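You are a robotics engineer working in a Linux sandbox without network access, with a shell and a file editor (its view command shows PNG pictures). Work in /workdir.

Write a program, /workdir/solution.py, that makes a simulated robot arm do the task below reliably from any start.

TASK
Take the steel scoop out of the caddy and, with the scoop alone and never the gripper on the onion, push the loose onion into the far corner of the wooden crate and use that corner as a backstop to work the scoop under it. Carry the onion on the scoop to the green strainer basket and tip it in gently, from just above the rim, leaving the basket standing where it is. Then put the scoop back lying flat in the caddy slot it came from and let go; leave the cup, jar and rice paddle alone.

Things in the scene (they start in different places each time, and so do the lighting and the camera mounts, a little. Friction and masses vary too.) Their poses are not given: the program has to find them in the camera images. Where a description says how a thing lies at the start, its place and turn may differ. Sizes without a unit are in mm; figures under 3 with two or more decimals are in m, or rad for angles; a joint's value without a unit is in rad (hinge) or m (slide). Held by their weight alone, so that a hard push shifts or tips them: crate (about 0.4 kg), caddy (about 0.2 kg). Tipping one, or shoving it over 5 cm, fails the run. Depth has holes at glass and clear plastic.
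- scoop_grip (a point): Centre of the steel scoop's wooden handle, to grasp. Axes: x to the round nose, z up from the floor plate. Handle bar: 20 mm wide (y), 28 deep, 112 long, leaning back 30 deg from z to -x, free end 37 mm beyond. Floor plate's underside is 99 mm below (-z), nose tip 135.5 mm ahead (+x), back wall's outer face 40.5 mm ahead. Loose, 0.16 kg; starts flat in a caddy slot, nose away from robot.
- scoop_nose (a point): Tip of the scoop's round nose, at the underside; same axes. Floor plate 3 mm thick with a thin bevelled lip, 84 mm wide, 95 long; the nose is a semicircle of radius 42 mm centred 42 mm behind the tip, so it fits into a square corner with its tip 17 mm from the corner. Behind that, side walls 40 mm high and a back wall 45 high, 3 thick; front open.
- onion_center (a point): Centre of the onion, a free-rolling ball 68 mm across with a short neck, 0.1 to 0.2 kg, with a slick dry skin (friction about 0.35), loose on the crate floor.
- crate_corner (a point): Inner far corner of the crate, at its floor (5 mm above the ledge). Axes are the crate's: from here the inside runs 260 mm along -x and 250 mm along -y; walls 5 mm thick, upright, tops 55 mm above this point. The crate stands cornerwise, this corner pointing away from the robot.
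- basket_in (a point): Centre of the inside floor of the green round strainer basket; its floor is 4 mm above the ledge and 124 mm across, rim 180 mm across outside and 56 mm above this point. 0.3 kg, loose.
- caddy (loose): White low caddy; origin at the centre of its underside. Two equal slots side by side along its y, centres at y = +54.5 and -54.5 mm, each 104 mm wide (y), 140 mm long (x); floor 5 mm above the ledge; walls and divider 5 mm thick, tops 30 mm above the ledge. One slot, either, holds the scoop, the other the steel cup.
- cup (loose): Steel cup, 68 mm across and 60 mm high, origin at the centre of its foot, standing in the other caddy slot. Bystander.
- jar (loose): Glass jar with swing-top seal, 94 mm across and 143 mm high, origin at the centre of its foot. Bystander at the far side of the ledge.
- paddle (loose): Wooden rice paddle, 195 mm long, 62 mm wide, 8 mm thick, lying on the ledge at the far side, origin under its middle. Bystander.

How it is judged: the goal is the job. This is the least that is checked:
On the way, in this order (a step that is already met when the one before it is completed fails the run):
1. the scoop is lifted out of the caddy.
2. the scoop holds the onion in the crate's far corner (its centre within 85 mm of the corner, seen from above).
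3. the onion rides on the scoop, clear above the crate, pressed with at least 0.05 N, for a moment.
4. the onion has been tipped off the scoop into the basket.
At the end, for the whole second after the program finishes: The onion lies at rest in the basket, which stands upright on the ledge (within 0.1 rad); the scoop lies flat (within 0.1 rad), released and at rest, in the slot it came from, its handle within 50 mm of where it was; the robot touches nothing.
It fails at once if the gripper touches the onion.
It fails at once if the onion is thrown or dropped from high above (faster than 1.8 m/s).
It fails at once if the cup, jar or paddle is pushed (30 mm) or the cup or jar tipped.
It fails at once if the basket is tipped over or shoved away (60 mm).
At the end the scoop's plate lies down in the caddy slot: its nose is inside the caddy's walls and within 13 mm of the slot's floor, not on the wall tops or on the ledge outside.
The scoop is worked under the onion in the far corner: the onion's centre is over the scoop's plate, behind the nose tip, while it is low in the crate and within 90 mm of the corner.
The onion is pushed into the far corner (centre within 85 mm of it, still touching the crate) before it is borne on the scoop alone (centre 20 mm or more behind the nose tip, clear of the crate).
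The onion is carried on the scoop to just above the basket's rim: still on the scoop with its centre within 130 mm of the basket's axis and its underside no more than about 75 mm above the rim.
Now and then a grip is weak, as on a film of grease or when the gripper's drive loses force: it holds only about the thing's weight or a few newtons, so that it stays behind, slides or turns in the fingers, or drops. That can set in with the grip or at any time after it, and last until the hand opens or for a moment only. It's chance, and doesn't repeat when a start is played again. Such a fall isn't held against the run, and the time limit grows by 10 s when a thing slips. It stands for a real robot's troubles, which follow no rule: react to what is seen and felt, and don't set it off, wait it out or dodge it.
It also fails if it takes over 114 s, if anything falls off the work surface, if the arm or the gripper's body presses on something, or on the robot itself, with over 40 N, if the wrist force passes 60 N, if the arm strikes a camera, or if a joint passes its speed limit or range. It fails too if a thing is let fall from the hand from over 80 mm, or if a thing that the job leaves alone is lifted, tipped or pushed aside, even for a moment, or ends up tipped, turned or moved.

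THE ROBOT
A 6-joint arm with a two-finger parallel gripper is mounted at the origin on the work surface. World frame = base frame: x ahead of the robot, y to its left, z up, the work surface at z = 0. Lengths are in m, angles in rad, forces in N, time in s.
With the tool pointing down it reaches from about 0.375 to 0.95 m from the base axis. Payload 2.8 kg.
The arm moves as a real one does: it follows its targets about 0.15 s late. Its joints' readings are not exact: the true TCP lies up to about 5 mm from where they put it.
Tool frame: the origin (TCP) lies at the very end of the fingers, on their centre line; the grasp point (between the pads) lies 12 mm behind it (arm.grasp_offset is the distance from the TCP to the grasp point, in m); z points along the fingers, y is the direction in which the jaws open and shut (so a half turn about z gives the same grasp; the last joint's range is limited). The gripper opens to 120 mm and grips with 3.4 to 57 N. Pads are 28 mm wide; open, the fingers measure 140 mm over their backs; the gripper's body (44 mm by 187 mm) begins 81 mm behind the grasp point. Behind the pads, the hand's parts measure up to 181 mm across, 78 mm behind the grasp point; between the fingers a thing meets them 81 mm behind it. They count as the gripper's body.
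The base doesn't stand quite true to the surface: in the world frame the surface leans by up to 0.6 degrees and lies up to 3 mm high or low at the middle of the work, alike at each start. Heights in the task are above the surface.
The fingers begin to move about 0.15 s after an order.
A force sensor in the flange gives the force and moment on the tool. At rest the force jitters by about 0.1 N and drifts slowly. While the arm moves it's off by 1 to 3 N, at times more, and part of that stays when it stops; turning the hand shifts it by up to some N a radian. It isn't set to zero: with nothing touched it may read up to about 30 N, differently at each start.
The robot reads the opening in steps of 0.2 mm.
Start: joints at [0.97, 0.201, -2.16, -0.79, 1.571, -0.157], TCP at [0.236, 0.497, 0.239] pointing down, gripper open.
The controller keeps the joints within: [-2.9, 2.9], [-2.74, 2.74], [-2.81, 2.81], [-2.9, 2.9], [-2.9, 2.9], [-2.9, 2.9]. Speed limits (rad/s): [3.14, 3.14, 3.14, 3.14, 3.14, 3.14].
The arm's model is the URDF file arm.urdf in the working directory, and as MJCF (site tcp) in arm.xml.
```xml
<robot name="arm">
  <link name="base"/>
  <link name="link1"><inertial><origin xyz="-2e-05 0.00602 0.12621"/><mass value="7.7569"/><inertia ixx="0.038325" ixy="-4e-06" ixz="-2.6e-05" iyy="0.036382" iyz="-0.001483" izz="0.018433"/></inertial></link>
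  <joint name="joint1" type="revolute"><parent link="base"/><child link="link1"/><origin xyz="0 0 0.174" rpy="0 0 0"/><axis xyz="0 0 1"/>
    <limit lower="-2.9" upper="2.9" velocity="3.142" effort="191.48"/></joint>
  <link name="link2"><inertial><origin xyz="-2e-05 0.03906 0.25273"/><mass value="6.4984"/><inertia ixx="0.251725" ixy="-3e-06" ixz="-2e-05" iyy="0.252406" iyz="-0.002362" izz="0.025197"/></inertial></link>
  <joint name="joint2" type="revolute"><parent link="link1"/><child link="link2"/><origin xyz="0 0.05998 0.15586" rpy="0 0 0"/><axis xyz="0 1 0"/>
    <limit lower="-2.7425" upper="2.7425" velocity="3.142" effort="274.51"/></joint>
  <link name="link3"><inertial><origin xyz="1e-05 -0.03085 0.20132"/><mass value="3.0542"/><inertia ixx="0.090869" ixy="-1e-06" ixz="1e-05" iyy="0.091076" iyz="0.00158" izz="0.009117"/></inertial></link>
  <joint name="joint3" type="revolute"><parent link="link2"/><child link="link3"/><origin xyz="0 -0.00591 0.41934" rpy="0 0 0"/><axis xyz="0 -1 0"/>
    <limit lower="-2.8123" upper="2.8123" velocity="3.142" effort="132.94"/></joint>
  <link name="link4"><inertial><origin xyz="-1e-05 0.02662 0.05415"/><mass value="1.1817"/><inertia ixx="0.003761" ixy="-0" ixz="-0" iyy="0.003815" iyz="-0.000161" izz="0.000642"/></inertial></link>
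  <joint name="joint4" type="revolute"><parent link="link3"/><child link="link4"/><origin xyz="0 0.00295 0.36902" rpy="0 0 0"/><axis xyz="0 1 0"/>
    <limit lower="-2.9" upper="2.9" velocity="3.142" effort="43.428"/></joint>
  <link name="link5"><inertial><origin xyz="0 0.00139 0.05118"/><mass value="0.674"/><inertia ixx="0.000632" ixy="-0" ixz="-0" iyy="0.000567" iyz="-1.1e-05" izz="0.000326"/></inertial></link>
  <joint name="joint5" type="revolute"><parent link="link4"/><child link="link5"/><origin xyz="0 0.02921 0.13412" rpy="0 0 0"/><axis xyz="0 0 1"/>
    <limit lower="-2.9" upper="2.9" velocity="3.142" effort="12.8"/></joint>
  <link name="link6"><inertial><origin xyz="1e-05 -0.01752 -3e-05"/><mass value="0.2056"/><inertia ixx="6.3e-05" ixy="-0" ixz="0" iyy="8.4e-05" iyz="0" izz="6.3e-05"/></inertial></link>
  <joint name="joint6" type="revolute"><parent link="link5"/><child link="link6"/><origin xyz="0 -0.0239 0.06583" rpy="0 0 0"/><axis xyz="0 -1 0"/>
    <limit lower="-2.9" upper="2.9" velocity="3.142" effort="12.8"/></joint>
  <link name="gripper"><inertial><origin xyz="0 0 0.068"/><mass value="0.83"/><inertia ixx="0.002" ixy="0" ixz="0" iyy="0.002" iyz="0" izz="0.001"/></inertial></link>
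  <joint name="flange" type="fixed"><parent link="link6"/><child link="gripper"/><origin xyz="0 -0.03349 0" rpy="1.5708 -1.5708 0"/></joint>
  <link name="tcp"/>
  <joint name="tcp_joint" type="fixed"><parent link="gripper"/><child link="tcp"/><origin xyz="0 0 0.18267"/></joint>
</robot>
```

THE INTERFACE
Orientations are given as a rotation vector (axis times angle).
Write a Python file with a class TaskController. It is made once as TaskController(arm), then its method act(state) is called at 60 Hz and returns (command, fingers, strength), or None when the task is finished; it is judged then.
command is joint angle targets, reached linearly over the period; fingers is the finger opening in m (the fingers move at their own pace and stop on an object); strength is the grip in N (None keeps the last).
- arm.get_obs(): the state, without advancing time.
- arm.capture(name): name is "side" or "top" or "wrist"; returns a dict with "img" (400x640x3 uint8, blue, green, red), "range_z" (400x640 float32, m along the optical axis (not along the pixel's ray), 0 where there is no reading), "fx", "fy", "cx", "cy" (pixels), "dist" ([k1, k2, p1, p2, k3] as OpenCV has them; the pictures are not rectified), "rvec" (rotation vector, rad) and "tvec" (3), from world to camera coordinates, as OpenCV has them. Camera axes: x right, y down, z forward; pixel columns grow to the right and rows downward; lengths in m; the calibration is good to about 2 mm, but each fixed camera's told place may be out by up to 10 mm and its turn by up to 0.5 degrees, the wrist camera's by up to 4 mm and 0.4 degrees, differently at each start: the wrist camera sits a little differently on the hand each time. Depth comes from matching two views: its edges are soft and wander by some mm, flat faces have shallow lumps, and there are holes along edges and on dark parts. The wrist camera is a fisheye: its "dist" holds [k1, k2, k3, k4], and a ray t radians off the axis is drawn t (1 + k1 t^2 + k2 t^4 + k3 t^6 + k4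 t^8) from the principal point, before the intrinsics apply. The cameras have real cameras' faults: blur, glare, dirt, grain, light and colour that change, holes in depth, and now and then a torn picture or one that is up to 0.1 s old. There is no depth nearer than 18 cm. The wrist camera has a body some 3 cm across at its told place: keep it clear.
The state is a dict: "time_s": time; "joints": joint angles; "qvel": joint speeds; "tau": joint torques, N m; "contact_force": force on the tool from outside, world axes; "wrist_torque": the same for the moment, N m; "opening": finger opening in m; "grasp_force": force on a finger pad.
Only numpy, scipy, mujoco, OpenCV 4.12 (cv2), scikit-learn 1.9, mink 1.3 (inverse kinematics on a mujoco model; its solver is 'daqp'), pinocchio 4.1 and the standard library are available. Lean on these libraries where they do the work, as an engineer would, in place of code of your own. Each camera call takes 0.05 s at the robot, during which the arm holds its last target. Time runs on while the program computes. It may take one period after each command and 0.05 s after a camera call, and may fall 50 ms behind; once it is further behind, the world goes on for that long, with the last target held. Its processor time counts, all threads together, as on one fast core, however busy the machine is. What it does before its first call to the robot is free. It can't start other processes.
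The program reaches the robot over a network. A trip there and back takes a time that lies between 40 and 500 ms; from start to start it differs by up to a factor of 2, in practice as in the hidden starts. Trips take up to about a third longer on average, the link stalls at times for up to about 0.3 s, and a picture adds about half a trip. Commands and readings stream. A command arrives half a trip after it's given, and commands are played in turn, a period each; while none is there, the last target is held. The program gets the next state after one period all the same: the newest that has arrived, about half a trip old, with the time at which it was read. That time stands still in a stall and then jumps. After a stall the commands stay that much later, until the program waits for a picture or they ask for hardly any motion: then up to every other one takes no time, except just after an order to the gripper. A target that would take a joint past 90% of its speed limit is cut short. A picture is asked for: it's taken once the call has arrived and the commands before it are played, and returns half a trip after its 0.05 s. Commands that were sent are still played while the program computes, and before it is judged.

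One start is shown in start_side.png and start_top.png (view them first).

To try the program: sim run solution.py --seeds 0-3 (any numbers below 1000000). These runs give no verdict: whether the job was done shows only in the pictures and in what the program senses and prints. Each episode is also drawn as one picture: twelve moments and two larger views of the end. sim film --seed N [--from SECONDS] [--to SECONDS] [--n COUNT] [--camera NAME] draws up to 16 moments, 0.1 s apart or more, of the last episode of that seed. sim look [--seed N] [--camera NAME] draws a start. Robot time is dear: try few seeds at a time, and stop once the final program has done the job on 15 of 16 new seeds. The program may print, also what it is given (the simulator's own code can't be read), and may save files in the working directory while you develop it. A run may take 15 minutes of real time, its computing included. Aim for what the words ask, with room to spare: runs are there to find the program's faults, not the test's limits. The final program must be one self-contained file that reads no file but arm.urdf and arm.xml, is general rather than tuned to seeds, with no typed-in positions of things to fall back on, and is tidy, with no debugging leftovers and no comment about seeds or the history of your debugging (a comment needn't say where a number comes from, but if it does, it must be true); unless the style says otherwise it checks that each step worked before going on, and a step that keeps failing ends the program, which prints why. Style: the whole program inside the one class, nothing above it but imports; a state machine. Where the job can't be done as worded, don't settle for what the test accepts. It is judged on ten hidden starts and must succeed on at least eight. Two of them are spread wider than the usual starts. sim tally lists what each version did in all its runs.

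```bash
cd /workdir; ls -la; cat arm.xml; sim --help; nproc
```

View /workdir/start_side.png

View /workdir/start_top.png

```text
total 644
drwxr-xr-x  3 agent agent   4096 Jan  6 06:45 .
drwxr-xr-x 23 root  root    4096 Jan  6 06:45 ..
-rw-r--r--  1 agent agent   3051 Jan  1  1970 arm.urdf
-rw-r--r--  1 agent agent   2091 Jan  1  1970 arm.xml
drwxr-xr-x  2 agent agent   4096 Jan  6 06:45 pics
-rw-r--r--  1 agent agent 288007 Jan  1  1970 start_side.png
-rw-r--r--  1 agent agent 344710 Jan  1  1970 start_top.png
<mujoco model="arm">
  <compiler angle="radian" eulerseq="XYZ"/>
  <worldbody>
    <body name="link1" pos="0 0 0.174" euler="0 0 0">
      <joint name="joint1" axis="0 0 1" range="-2.9 2.9" armature="3.19"/>
      <inertial pos="-2e-05 0.00602 0.12621" mass="7.7569" fullinertia="0.038325 0.036382 0.018433 -4e-06 -2.6e-05 -0.001483"/>
      <body name="link2" pos="0 0.05998 0.15586" euler="0 0 0">
        <joint name="joint2" axis="0 1 0" range="-2.7425 2.7425" armature="5.22"/>
        <inertial pos="-2e-05 0.03906 0.25273" mass="6.4984" fullinertia="0.251725 0.252406 0.025197 -3e-06 -2e-05 -0.002362"/>
        <body name="link3" pos="0 -0.00591 0.41934" euler="0 0 0">
          <joint name="joint3" axis="0 -1 0" range="-2.8123 2.8123" armature="1.76"/>
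          <inertial pos="1e-05 -0.03085 0.20132" mass="3.0542" fullinertia="0.090869 0.091076 0.009117 -1e-06 1e-05 0.00158"/>
          <body name="link4" pos="0 0.00295 0.36902" euler="0 0 0">
            <joint name="joint4" axis="0 1 0" range="-2.9 2.9" armature="0.224"/>
            <inertial pos="-1e-05 0.02662 0.05415" mass="1.1817" fullinertia="0.003761 0.003815 0.000642 -0 -0 -0.000161"/>
            <body name="link5" pos="0 0.02921 0.13412" euler="0 0 0">
              <joint name="joint5" axis="0 0 1" range="-2.9 2.9" armature="0.0714"/>
              <inertial pos="0 0.00139 0.05118" mass="0.674" fullinertia="0.000632 0.000567 0.000326 -0 -0 -1.1e-05"/>
              <body name="link6" pos="0 -0.0239 0.06583" euler="0 0 0">
                <joint name="joint6" axis="0 -1 0" range="-2.9 2.9" armature="0.0624"/>
                <inertial pos="1e-05 -0.01752 -3e-05" mass="0.2056" fullinertia="6.3e-05 8.4e-05 6.3e-05 -0 0 0"/>
                <body name="gripper" pos="0 -0.03349 0" euler="1.5708 -1.5708 0">
                  <inertial pos="0 0 0.068" mass="0.83" diaginertia="0.002 0.002 0.001"/>
                  <site name="tcp" pos="0 0 0.18267"/>
                </body>
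              </body>
            </body>
          </body>
        </body>
      </body>
    </body>
  </worldbody>
</mujoco>usage: sim [-h] {run,look,film,tally} ...

positional arguments:
  {run,look,film,tally}

options:
  -h, --help            show this help message and exit
4
```

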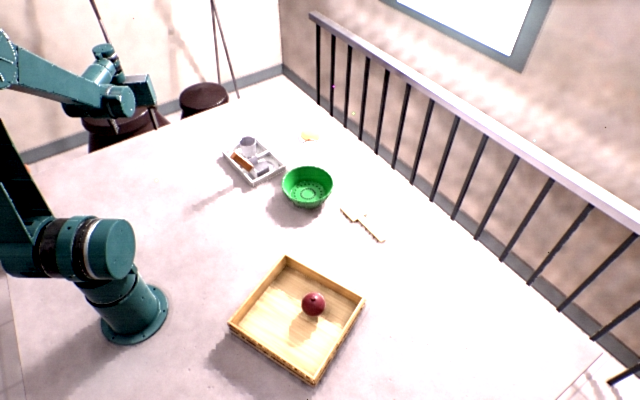

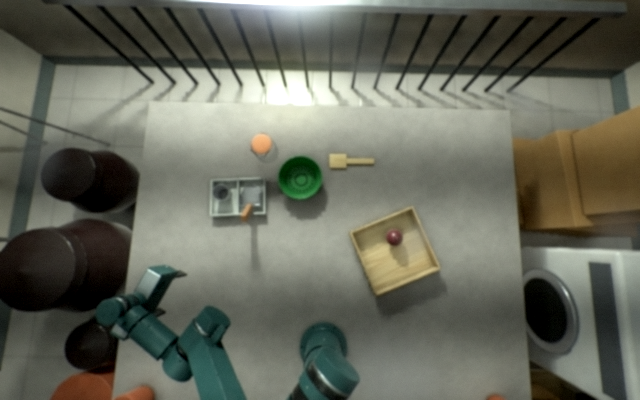

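```bash
cd /workdir; for c in run look film tally; do sim $c --help; done; ls pics; python -V; python -c "import matplotlib; print(matplotlib.__version__)"; sim tally
```

```text
usage: sim run [-h] [--seeds SEEDS] [--film] program

positional arguments:
  program

options:
  -h, --help     show this help message and exit
  --seeds SEEDS
  --film
usage: sim look [-h] [--seed SEED] [--camera CAMERA]

options:
  -h, --help       show this help message and exit
  --seed SEED
  --camera CAMERA
usage: sim film [-h] [--seed SEED] [--from START] [--to STOP] [--n N]
                [--camera CAMERA]

options:
  -h, --help       show this help message and exit
  --seed SEED
  --from START
  --to STOP
  --n N
  --camera CAMERA
usage: sim tally [-h] [program]

positional arguments:
  program

options:
  -h, --help  show this help message and exit
Python 3.13.15
no runs yet
Traceback (most recent call last):
  File "<string>", line 1, in <module>
    import matplotlib; print(matplotlib.__version__)
    ^^^^^^^^^^^^^^^^^
ModuleNotFoundError: No module named 'matplotlib'
```

```bash
cd /workdir; for s in 1 2 3 4 5 6; do sim look --seed $s --camera top; done; sim look --seed 1 --camera wrist; sim look --seed 1; ls pics
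```

```text
picture: /workdir/pics/look_1.png
picture: /workdir/pics/look_2.png
picture: /workdir/pics/look_3.png
picture: /workdir/pics/look_4.png
picture: /workdir/pics/look_5.png
picture: /workdir/pics/look_6.png
picture: /workdir/pics/look_7.png
picture: /workdir/pics/look_8.png
look_1.png
look_2.png
look_3.png
look_4.png
look_5.png
look_6.png
look_7.png
look_8.png
```

```bash
cd /workdir; python -c "
import cv2,numpy as np
I=[cv2.imread(f'pics/look_{i}.png') for i in range(1,9)]
print([i.shape for i in I])
I=[cv2.resize(i,(640,400)) for i in I]
cv2.imwrite('m.png',np.vstack([np.hstack(I[i:i+2]) for i in range(0,8,2)]))"
```

View /workdir/m.png

```text
[(400, 640, 3), (400, 640, 3), (400, 640, 3), (400, 640, 3), (400, 640, 3), (400, 640, 3), (400, 640, 3), (400, 640, 3)]
```

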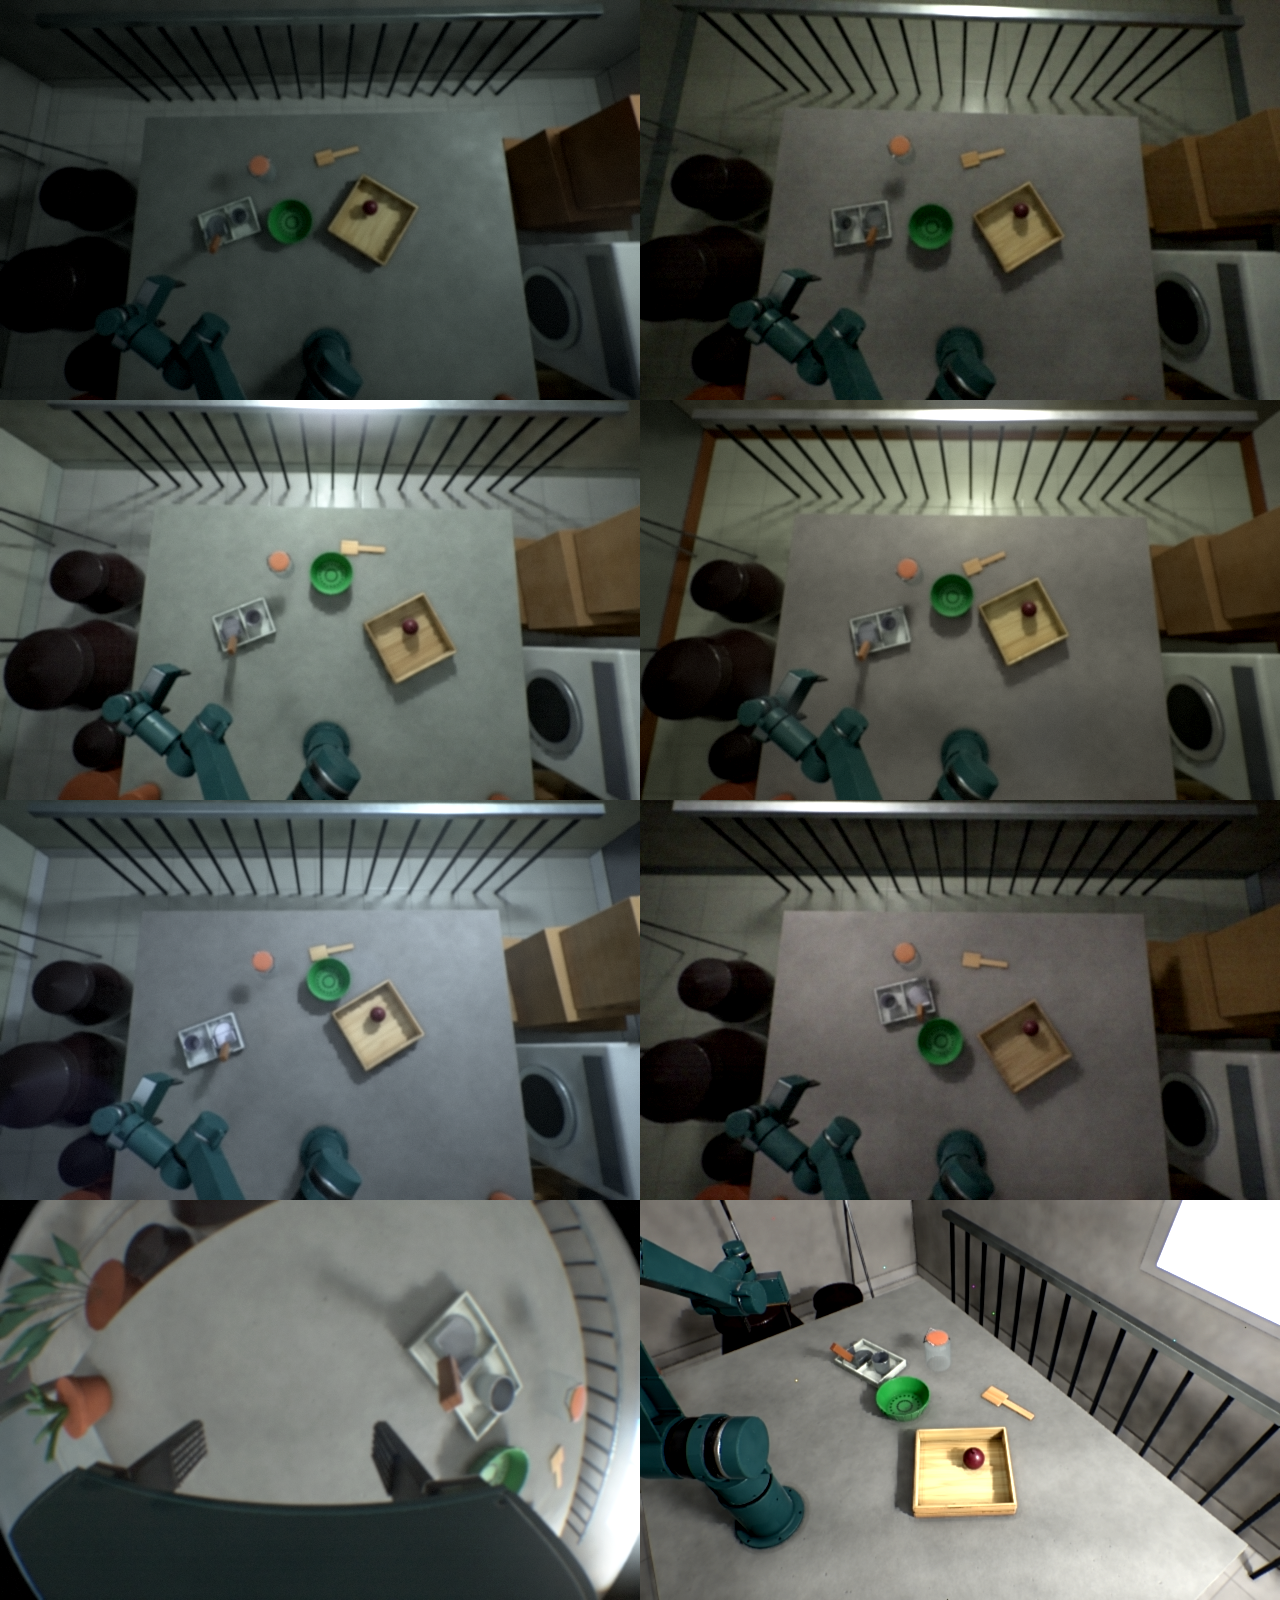

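```bash
mkdir -p /workdir/data; cd /workdir; cat > probe.py <<'E'
import numpy as np, mujoco, pickle, time, os
from scipy.spatial.transform import Rotation as Rot
class TaskController:
    def __init__(s, arm):
        s.arm=arm; s.m=mujoco.MjModel.from_xml_path('arm.xml'); s.d=mujoco.MjData(s.m); s.g=None; s.log=[]
    def fk(s,q):
        s.d.qpos[:]=q; mujoco.mj_kinematics(s.m,s.d); mujoco.mj_comPos(s.m,s.d)
        return s.d.site_xpos[0].copy(), s.d.site_xmat[0].reshape(3,3).copy()
    def ik(s,p,R,q):
        q=q.copy(); J=np.zeros((6,6))
        for i in range(100):
            a,B=s.fk(q); e=np.r_[p-a,Rot.from_matrix(R@B.T).as_rotvec()]
            mujoco.mj_jacSite(s.m,s.d,J[:3],J[3:],0)
            dq=np.linalg.solve(J.T@J+1e-4*np.eye(6),J.T@e); q+=dq*min(1,.2/max(abs(dq).max(),1e-9))
        return q
    def cap(s,names):
        for n in names:
            c=s.arm.capture(n); st=s.arm.get_obs(); s.log.append((n,c,st)); print(n,st['time_s'])
    def run(s):
        q=np.array(s.st['joints']); print(s.st, s.fk(q), s.arm.grasp_offset)
        s.cap(['top','side','wrist','top'])
        c=s.log[2][1]; R=Rot.from_rotvec(np.ravel(c['rvec'])).as_matrix(); p,T=s.fk(q)
        print('cam in tool',T.T@(-R.T@np.ravel(c['tvec'])-p),T.T@R.T)
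        for n,c,_ in s.log[:3]: print(n,{k:v for k,v in c.items() if k not in('img','range_z')})
        for p,yaw in [((.45,.3,.25),0),((.5,0,.25),0),((.45,-.25,.2),-.4)]:
            R=Rot.from_euler('z',yaw).as_matrix()@np.diag([-1,1,-1.])
            if T[0,0]*1>0: R=Rot.from_euler('z',yaw).as_matrix()@np.diag([1,-1,-1.])
            q1=s.ik(np.array(p),R,q); print(q1)
            for t in np.linspace(0,1,100): yield q+(q1-q)*t*t*(3-2*t),.12,None
            q=q1
            for i in range(30): yield q,.12,None
            s.cap(['wrist','wrist','top']); print(s.st)
        pickle.dump(s.log,open(f'data/p{len(os.listdir("data"))}.pkl','wb'))
    def act(s,st):
        s.st=st
        if s.g is None: s.g=s.run()
        return next(s.g,None)
E
sim run probe.py --seeds 1
```

```text
seed 1: ran (12.03 s)
  peaks (forces smoothed over 0.04 s; joint_speed as a share of its limit): {'wrist_N': 0.9, 'joint_speed': 0.17}
  printed:
    {'time_s': 0.0, 'joints': array([ 0.96958044,  0.20096031, -2.16697541, -0.78568426,  1.57080788,
           -0.15739118]), 'qvel': array([-0.00078783,  0.00071259, -0.00263251,  0.00074139,  0.00098432,
            0.00143998]), 'tau': array([-5.76717950e-02, -4.14007629e+01,  1.52624516e+01, -3.80243568e+00,
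            3.62479887e-03,  7.65490070e-03]), 'contact_force': array([  1.70699744, -10.86683038,  -4.93126326]), 'wrist_torque': array([-0.11304355,  0.04946529, -0.14051075]), 'grasp_force': 0.0, 'opening': 0.12006} (array([0.23362728, 0.493054  , 0.23444407]), array([[ 0.42936343,  0.90310846, -0.00649224],
           [ 0.90306096, -0.42940869, -0.00943814],
           [-0.01131149, -0.0018105 , -0.99993438]])) 0.0115
    top 0.2333
    side 0.5583
    wrist 0.8833
    top 1.2083
    cam in tool [ 0.06718364  0.02021595 -0.1626203 ] [[ 3.71690392e-04 -9.70616223e-01 -2.40632520e-01]
     [ 9.99999896e-01  4.24387956e-04 -1.67173917e-04]
     [ 2.64383259e-04 -2.40632433e-01  9.70616280e-01]]
    top {'fx': 293.4666666666667, 'fy': 293.4666666666667, 'cx': 327.0333333333333, 'cy': 193.56666666666666, 'dist': array([0., 0., 0., 0., 0.]), 'rvec': array([ 2.09449906, -2.13836091,  0.19442196]), 'tvec': array([0.01082616, 0.60916224, 1.13174032])}
    side {'fx': 393.66, 'fy': 392.64, 'cx': 311.07, 'cy': 201.75, 'dist': array([-0.05142,  0.05377, -0.00019,  0.00067, -0.01749]), 'rvec': array([ 2.31512742, -0.73544531,  0.25334437]), 'tvec': array([-0.50504273,  0.31297777,  1.07994591])}
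    wrist {'fx': 255.42857142857144, 'fy': 256.2857142857143, 'cx': 319.5, 'cy': 199.5, 'dist': array([-0.0314, -0.0143,  0.    ,  0.    ]), 'rvec': array([-2.82201556,  0.63580644,  0.08427194]), 'tvec': array([-0.01918075,  0.49513778,  0.53818441])}
    [ 0.42788027  0.15844301 -2.17108785 -0.75873301  1.57079298  0.4278766 ]
    wrist 3.7
    wrist 4.025
    top 4.3583
    {'time_s': 3.375, 'joints': array([ 0.4286759 ,  0.15840696, -2.17113296, -0.75886234,  1.57084391,
            0.42755143]), 'qvel': array([-0.00202409,  0.00042871,  0.001644  ,  0.00111617,  0.00039558,
            0.00411202]), 'tau': array([-10.00708026, -39.30081285,   7.76327001,  -0.90819341,
            -0.05835586,   0.76637079]), 'contact_force': array([ -3.07656896, -10.69676147,  -4.78296466]), 'wrist_torque': array([-0.03663878,  0.10119469, -0.18274429]), 'grasp_force': 0.0, 'opening': 0.12006}
    [-0.17332612  0.0688781  -2.27667769 -0.7747601   1.57079271 -0.1733298 ]
    wrist 6.85
    wrist 7.175
    top 7.5
    {'time_s': 6.525, 'joints': array([-0.17261567,  0.0688351 , -2.27662701, -0.7734213 ,  1.57081957,
           -0.17288505]), 'qvel': array([-0.00233866, -0.00049348, -0.00019815, -0.00708609, -0.00074001,
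           -0.00511083]), 'tau': array([-10.01549383, -35.19981578,   7.61229394,  -6.87719042,
            -0.18429557,  -0.77676626]), 'contact_force': array([ -2.70326005, -11.03378216,  -4.89397963]), 'wrist_torque': array([-0.03478446,  0.09860527, -0.18925432]), 'grasp_force': 0.0, 'opening': 0.12006}
    [-0.67539947  0.21965753 -2.2960221  -0.9448843   1.57079279 -0.27540315]
    wrist 9.9917
    wrist 10.3167
    top 10.6417
    {'time_s': 9.6667, 'joints': array([-0.67468449,  0.21926598, -2.29592021, -0.94483928,  1.57083207,
           -0.27537992]), 'qvel': array([-0.00033553,  0.00236673, -0.00065766, -0.00064219,  0.00013688,
            0.00035423]), 'tau': array([-10.06286334,  -5.16231856,   5.60935397,  -6.86794449,
            -0.31875479,  -0.79411095]), 'contact_force': array([-3.80689613, -9.66841478, -4.72749977]), 'wrist_torque': array([-0.00260296,  0.08189428, -0.16716892]), 'grasp_force': 0.0, 'opening': 0.12006}
seed 1 drawn, picture: /workdir/pics/film_1_1.png
1 run
```

```bash
cd /workdir; cat > show.py <<'E'
import pickle,sys,cv2,numpy as np
from scipy.spatial.transform import Rotation as Rot
def rays(c,n):
    u,v=np.meshgrid(np.arange(640.),np.arange(400.)); P=np.stack([u,v],-1).reshape(-1,1,2)
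    K=np.array([[c['fx'],0,c['cx']],[0,c['fy'],c['cy']],[0,0,1]])
    if n=='wrist': r=cv2.fisheye.undistortPoints(P,K,np.array(c['dist']))
    else: r=cv2.undistortPoints(P,K,np.array(c['dist']))
    return np.concatenate([r.reshape(400,640,2),np.ones((400,640,1))],-1)
def cloud(c,n):
    R=Rot.from_rotvec(np.ravel(c['rvec'])).as_matrix()
    return (rays(c,n)*c['range_z'][...,None]-np.ravel(c['tvec']))@R
def vis(c,n,lo=-.02,hi=.14):
    z=cloud(c,n)[...,2]; h=cv2.applyColorMap(np.clip((z-lo)/(hi-lo)*255,0,255).astype(np.uint8),cv2.COLORMAP_TURBO); h[c['range_z']==0]=0
    return np.hstack([c['img'],h])
if __name__=='__main__':
    L=pickle.load(open(sys.argv[1],'rb'))
    cv2.imwrite('m.png',np.vstack([vis(L[int(i)][1],L[int(i)][0]) for i in sys.argv[2:]]))
E
python show.py data/p0.pkl 0 1 4 10
```

View /workdir/m.png

View /workdir/pics/film_1_1.png

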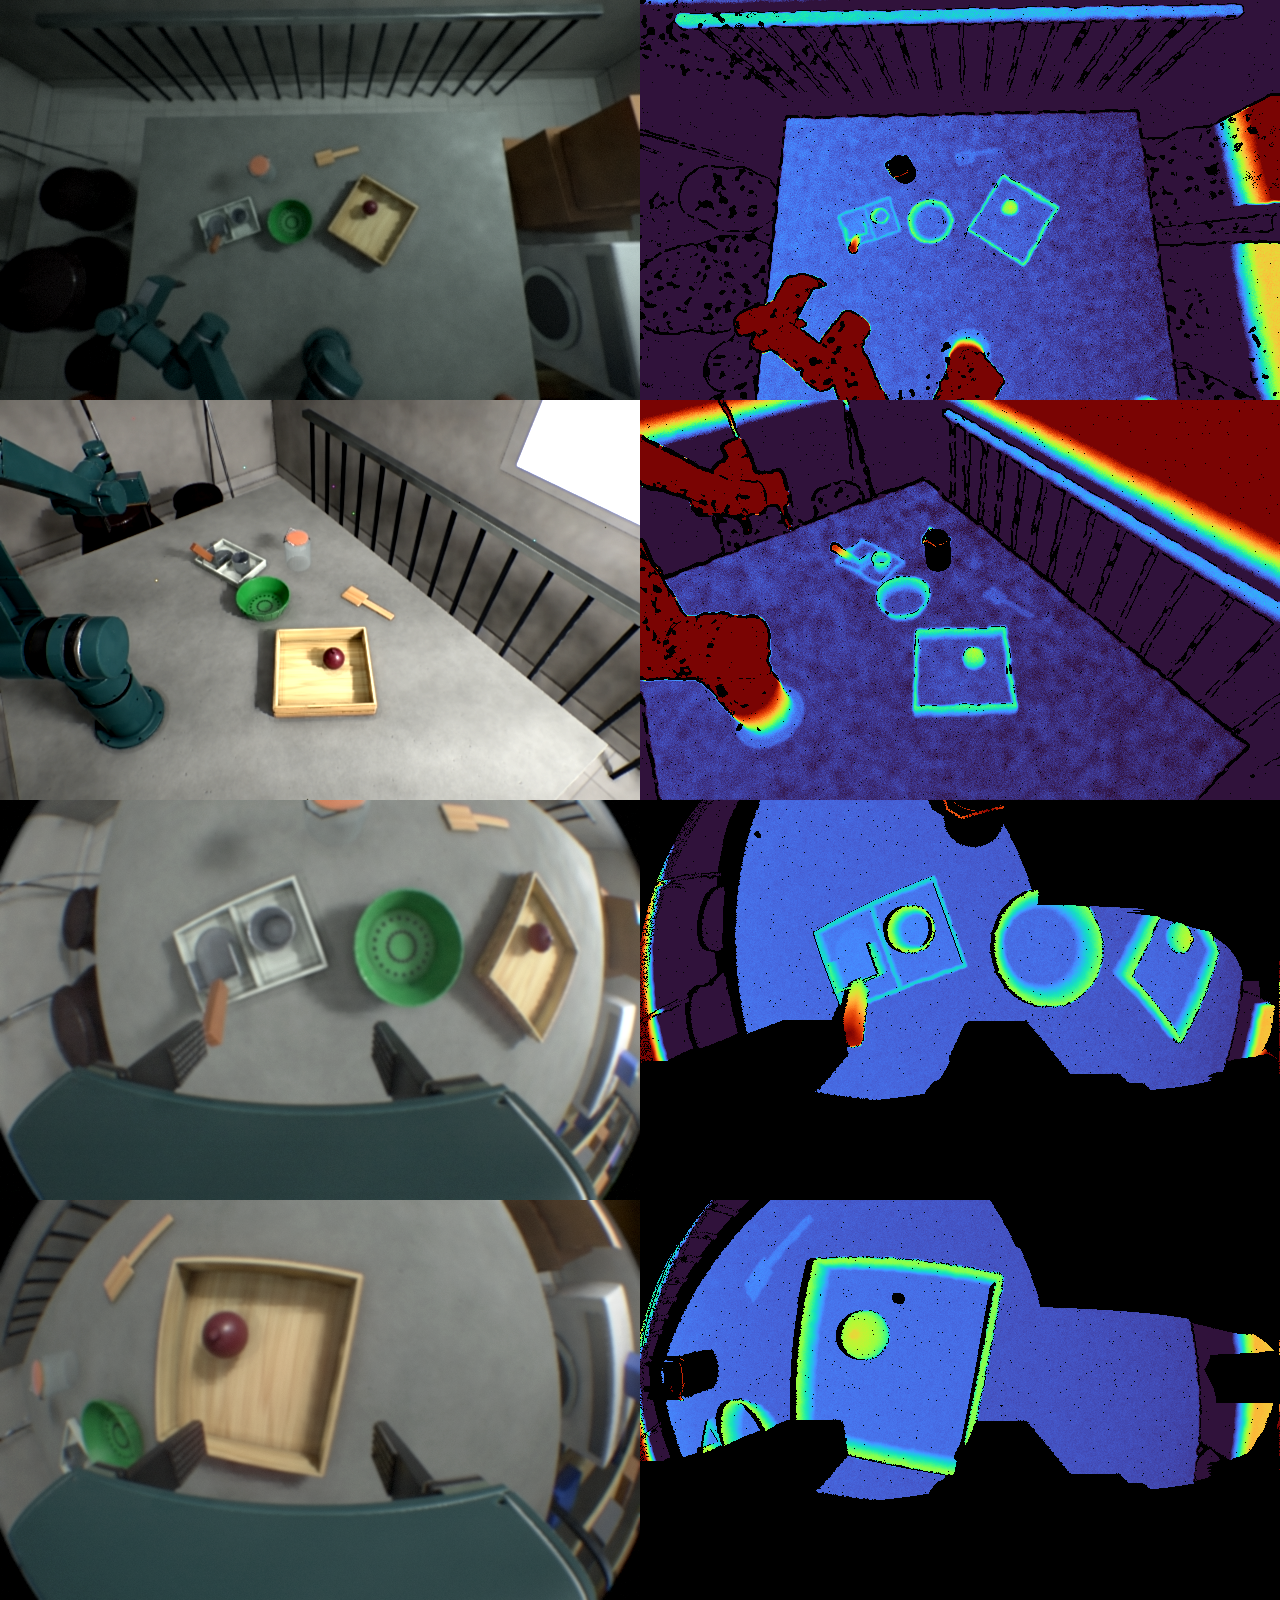

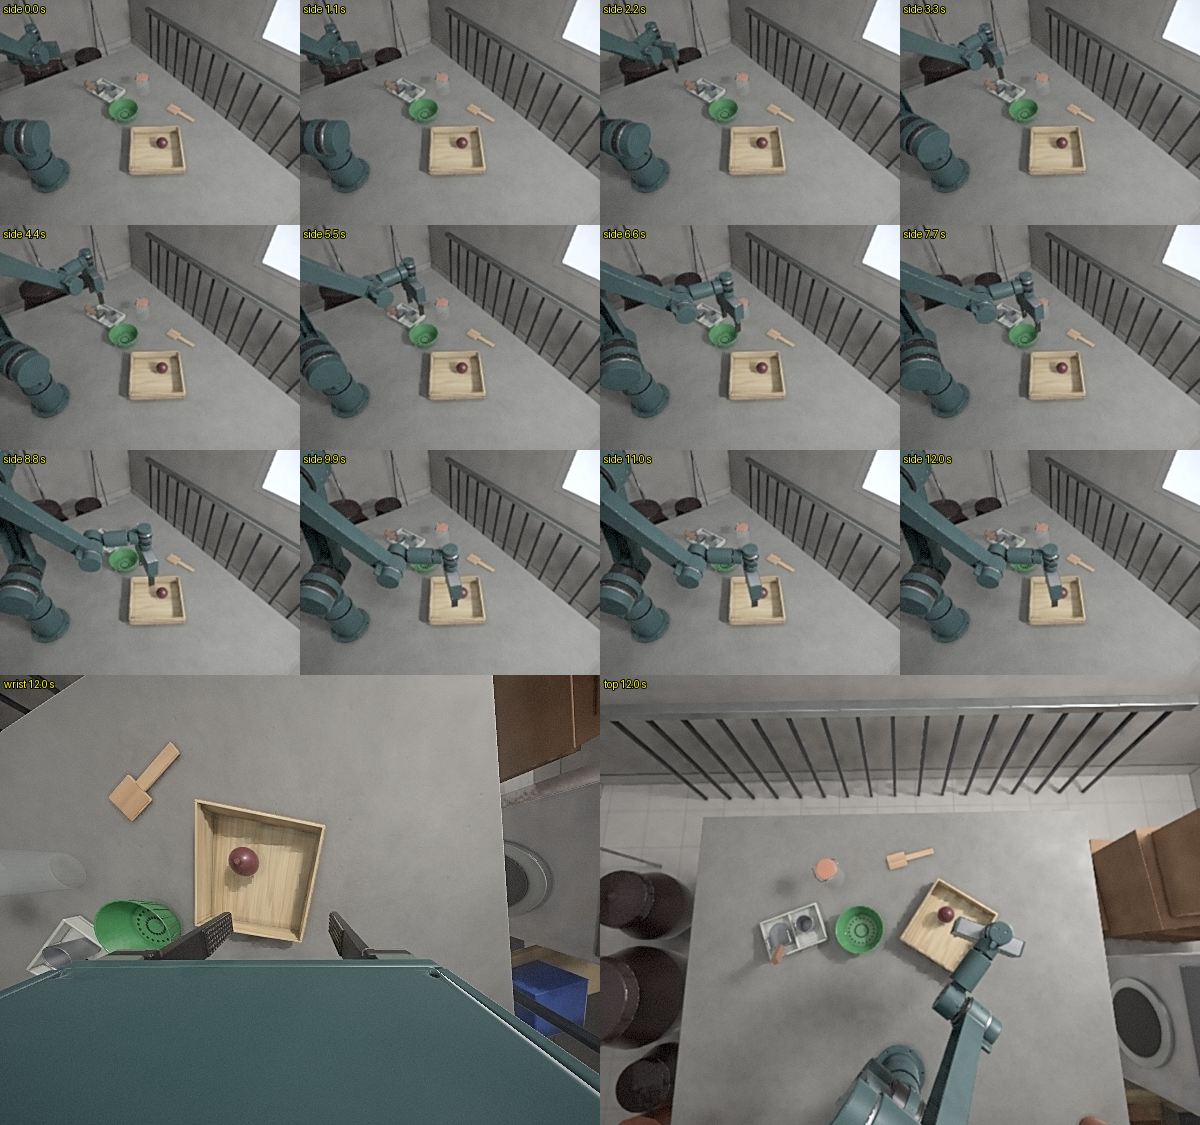

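```bash
cd /workdir; for s in $(seq 10 33); do sim look --seed $s --camera top >/dev/null; done; python -c "
import cv2,numpy as np
I=[cv2.imread(f'pics/look_{i}.png')[100:360,160:480] for i in range(9,33)]
I=[np.clip(i*(120/i.mean()),0,255).astype(np.uint8) for i in I]
cv2.imwrite('m.png',np.vstack([np.hstack(I[i:i+6]) for i in range(0,24,6)]))"
cat > reach.py <<'E'
from probe import *
c=TaskController(None)
q0=np.array([0,.2,-2.2,-.8,1.57,0])
for r,z,b in [(.375,.02,0),(.375,.1,0),(.375,.25,0),(.33,.1,0),(.33,.1,-10),(.42,.1,15),(.42,.2,15),(.375,.2,12),(.95,.1,0)]:
    R=Rot.from_euler('y',-b,degrees=True).as_matrix()@np.diag([1,-1,-1.])
    q=c.ik(np.array([r,0,z]),R,q0); c.fk(q); print(r,z,b,q.round(2),c.d.xpos[3:7].round(3).tolist())
E
python reach.py
```

View /workdir/m.png

```text
0.375 0.02 0 [-0.23  0.9  -2.7  -2.03  1.57 -0.23] [[0.332, -0.023, 0.591], [0.174, 0.018, 0.26], [0.311, 0.015, 0.26], [0.375, 0.0, 0.236]]
0.375 0.1 0 [-0.23  0.44 -2.74 -1.61  1.57 -0.23] [[0.187, 0.011, 0.709], [0.174, 0.018, 0.34], [0.311, 0.015, 0.34], [0.375, 0.0, 0.316]]
0.375 0.25 0 [-0.23 -0.27 -2.56 -0.72  1.57 -0.23] [[-0.096, 0.078, 0.734], [0.174, 0.018, 0.49], [0.311, 0.015, 0.49], [0.375, 0.0, 0.466]]
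0.33 0.1 0 [-0.26  0.48 -2.87 -1.78  1.57 -0.26] [[0.202, 0.001, 0.701], [0.129, 0.024, 0.34], [0.266, 0.017, 0.34], [0.33, 0.0, 0.316]]
0.33 0.1 -10 [-0.23  0.26 -2.73 -1.25  1.53 -0.23] [[0.118, 0.027, 0.735], [0.173, 0.017, 0.37], [0.309, 0.015, 0.348], [0.368, 0.0, 0.313]]
0.42 0.1 15 [-0.24  0.81 -2.75 -2.24  1.63 -0.24] [[0.308, -0.021, 0.619], [0.163, 0.018, 0.282], [0.296, 0.015, 0.315], [0.364, 0.0, 0.309]]
0.42 0.2 15 [-0.24  0.18 -2.75 -1.61  1.63 -0.24] [[0.087, 0.034, 0.742], [0.163, 0.018, 0.382], [0.296, 0.015, 0.415], [0.364, 0.0, 0.409]]
0.375 0.2 12 [-0.27  0.03 -2.82 -1.49  1.63 -0.26] [[0.028, 0.048, 0.749], [0.128, 0.024, 0.395], [0.263, 0.017, 0.422], [0.33, 0.0, 0.411]]
0.95 0.1 0 [-0.09  1.25 -0.66 -0.34  1.57 -0.09] [[0.401, 0.018, 0.462], [0.748, -0.011, 0.34], [0.884, 0.006, 0.34], [0.95, 0.0, 0.316]]
```

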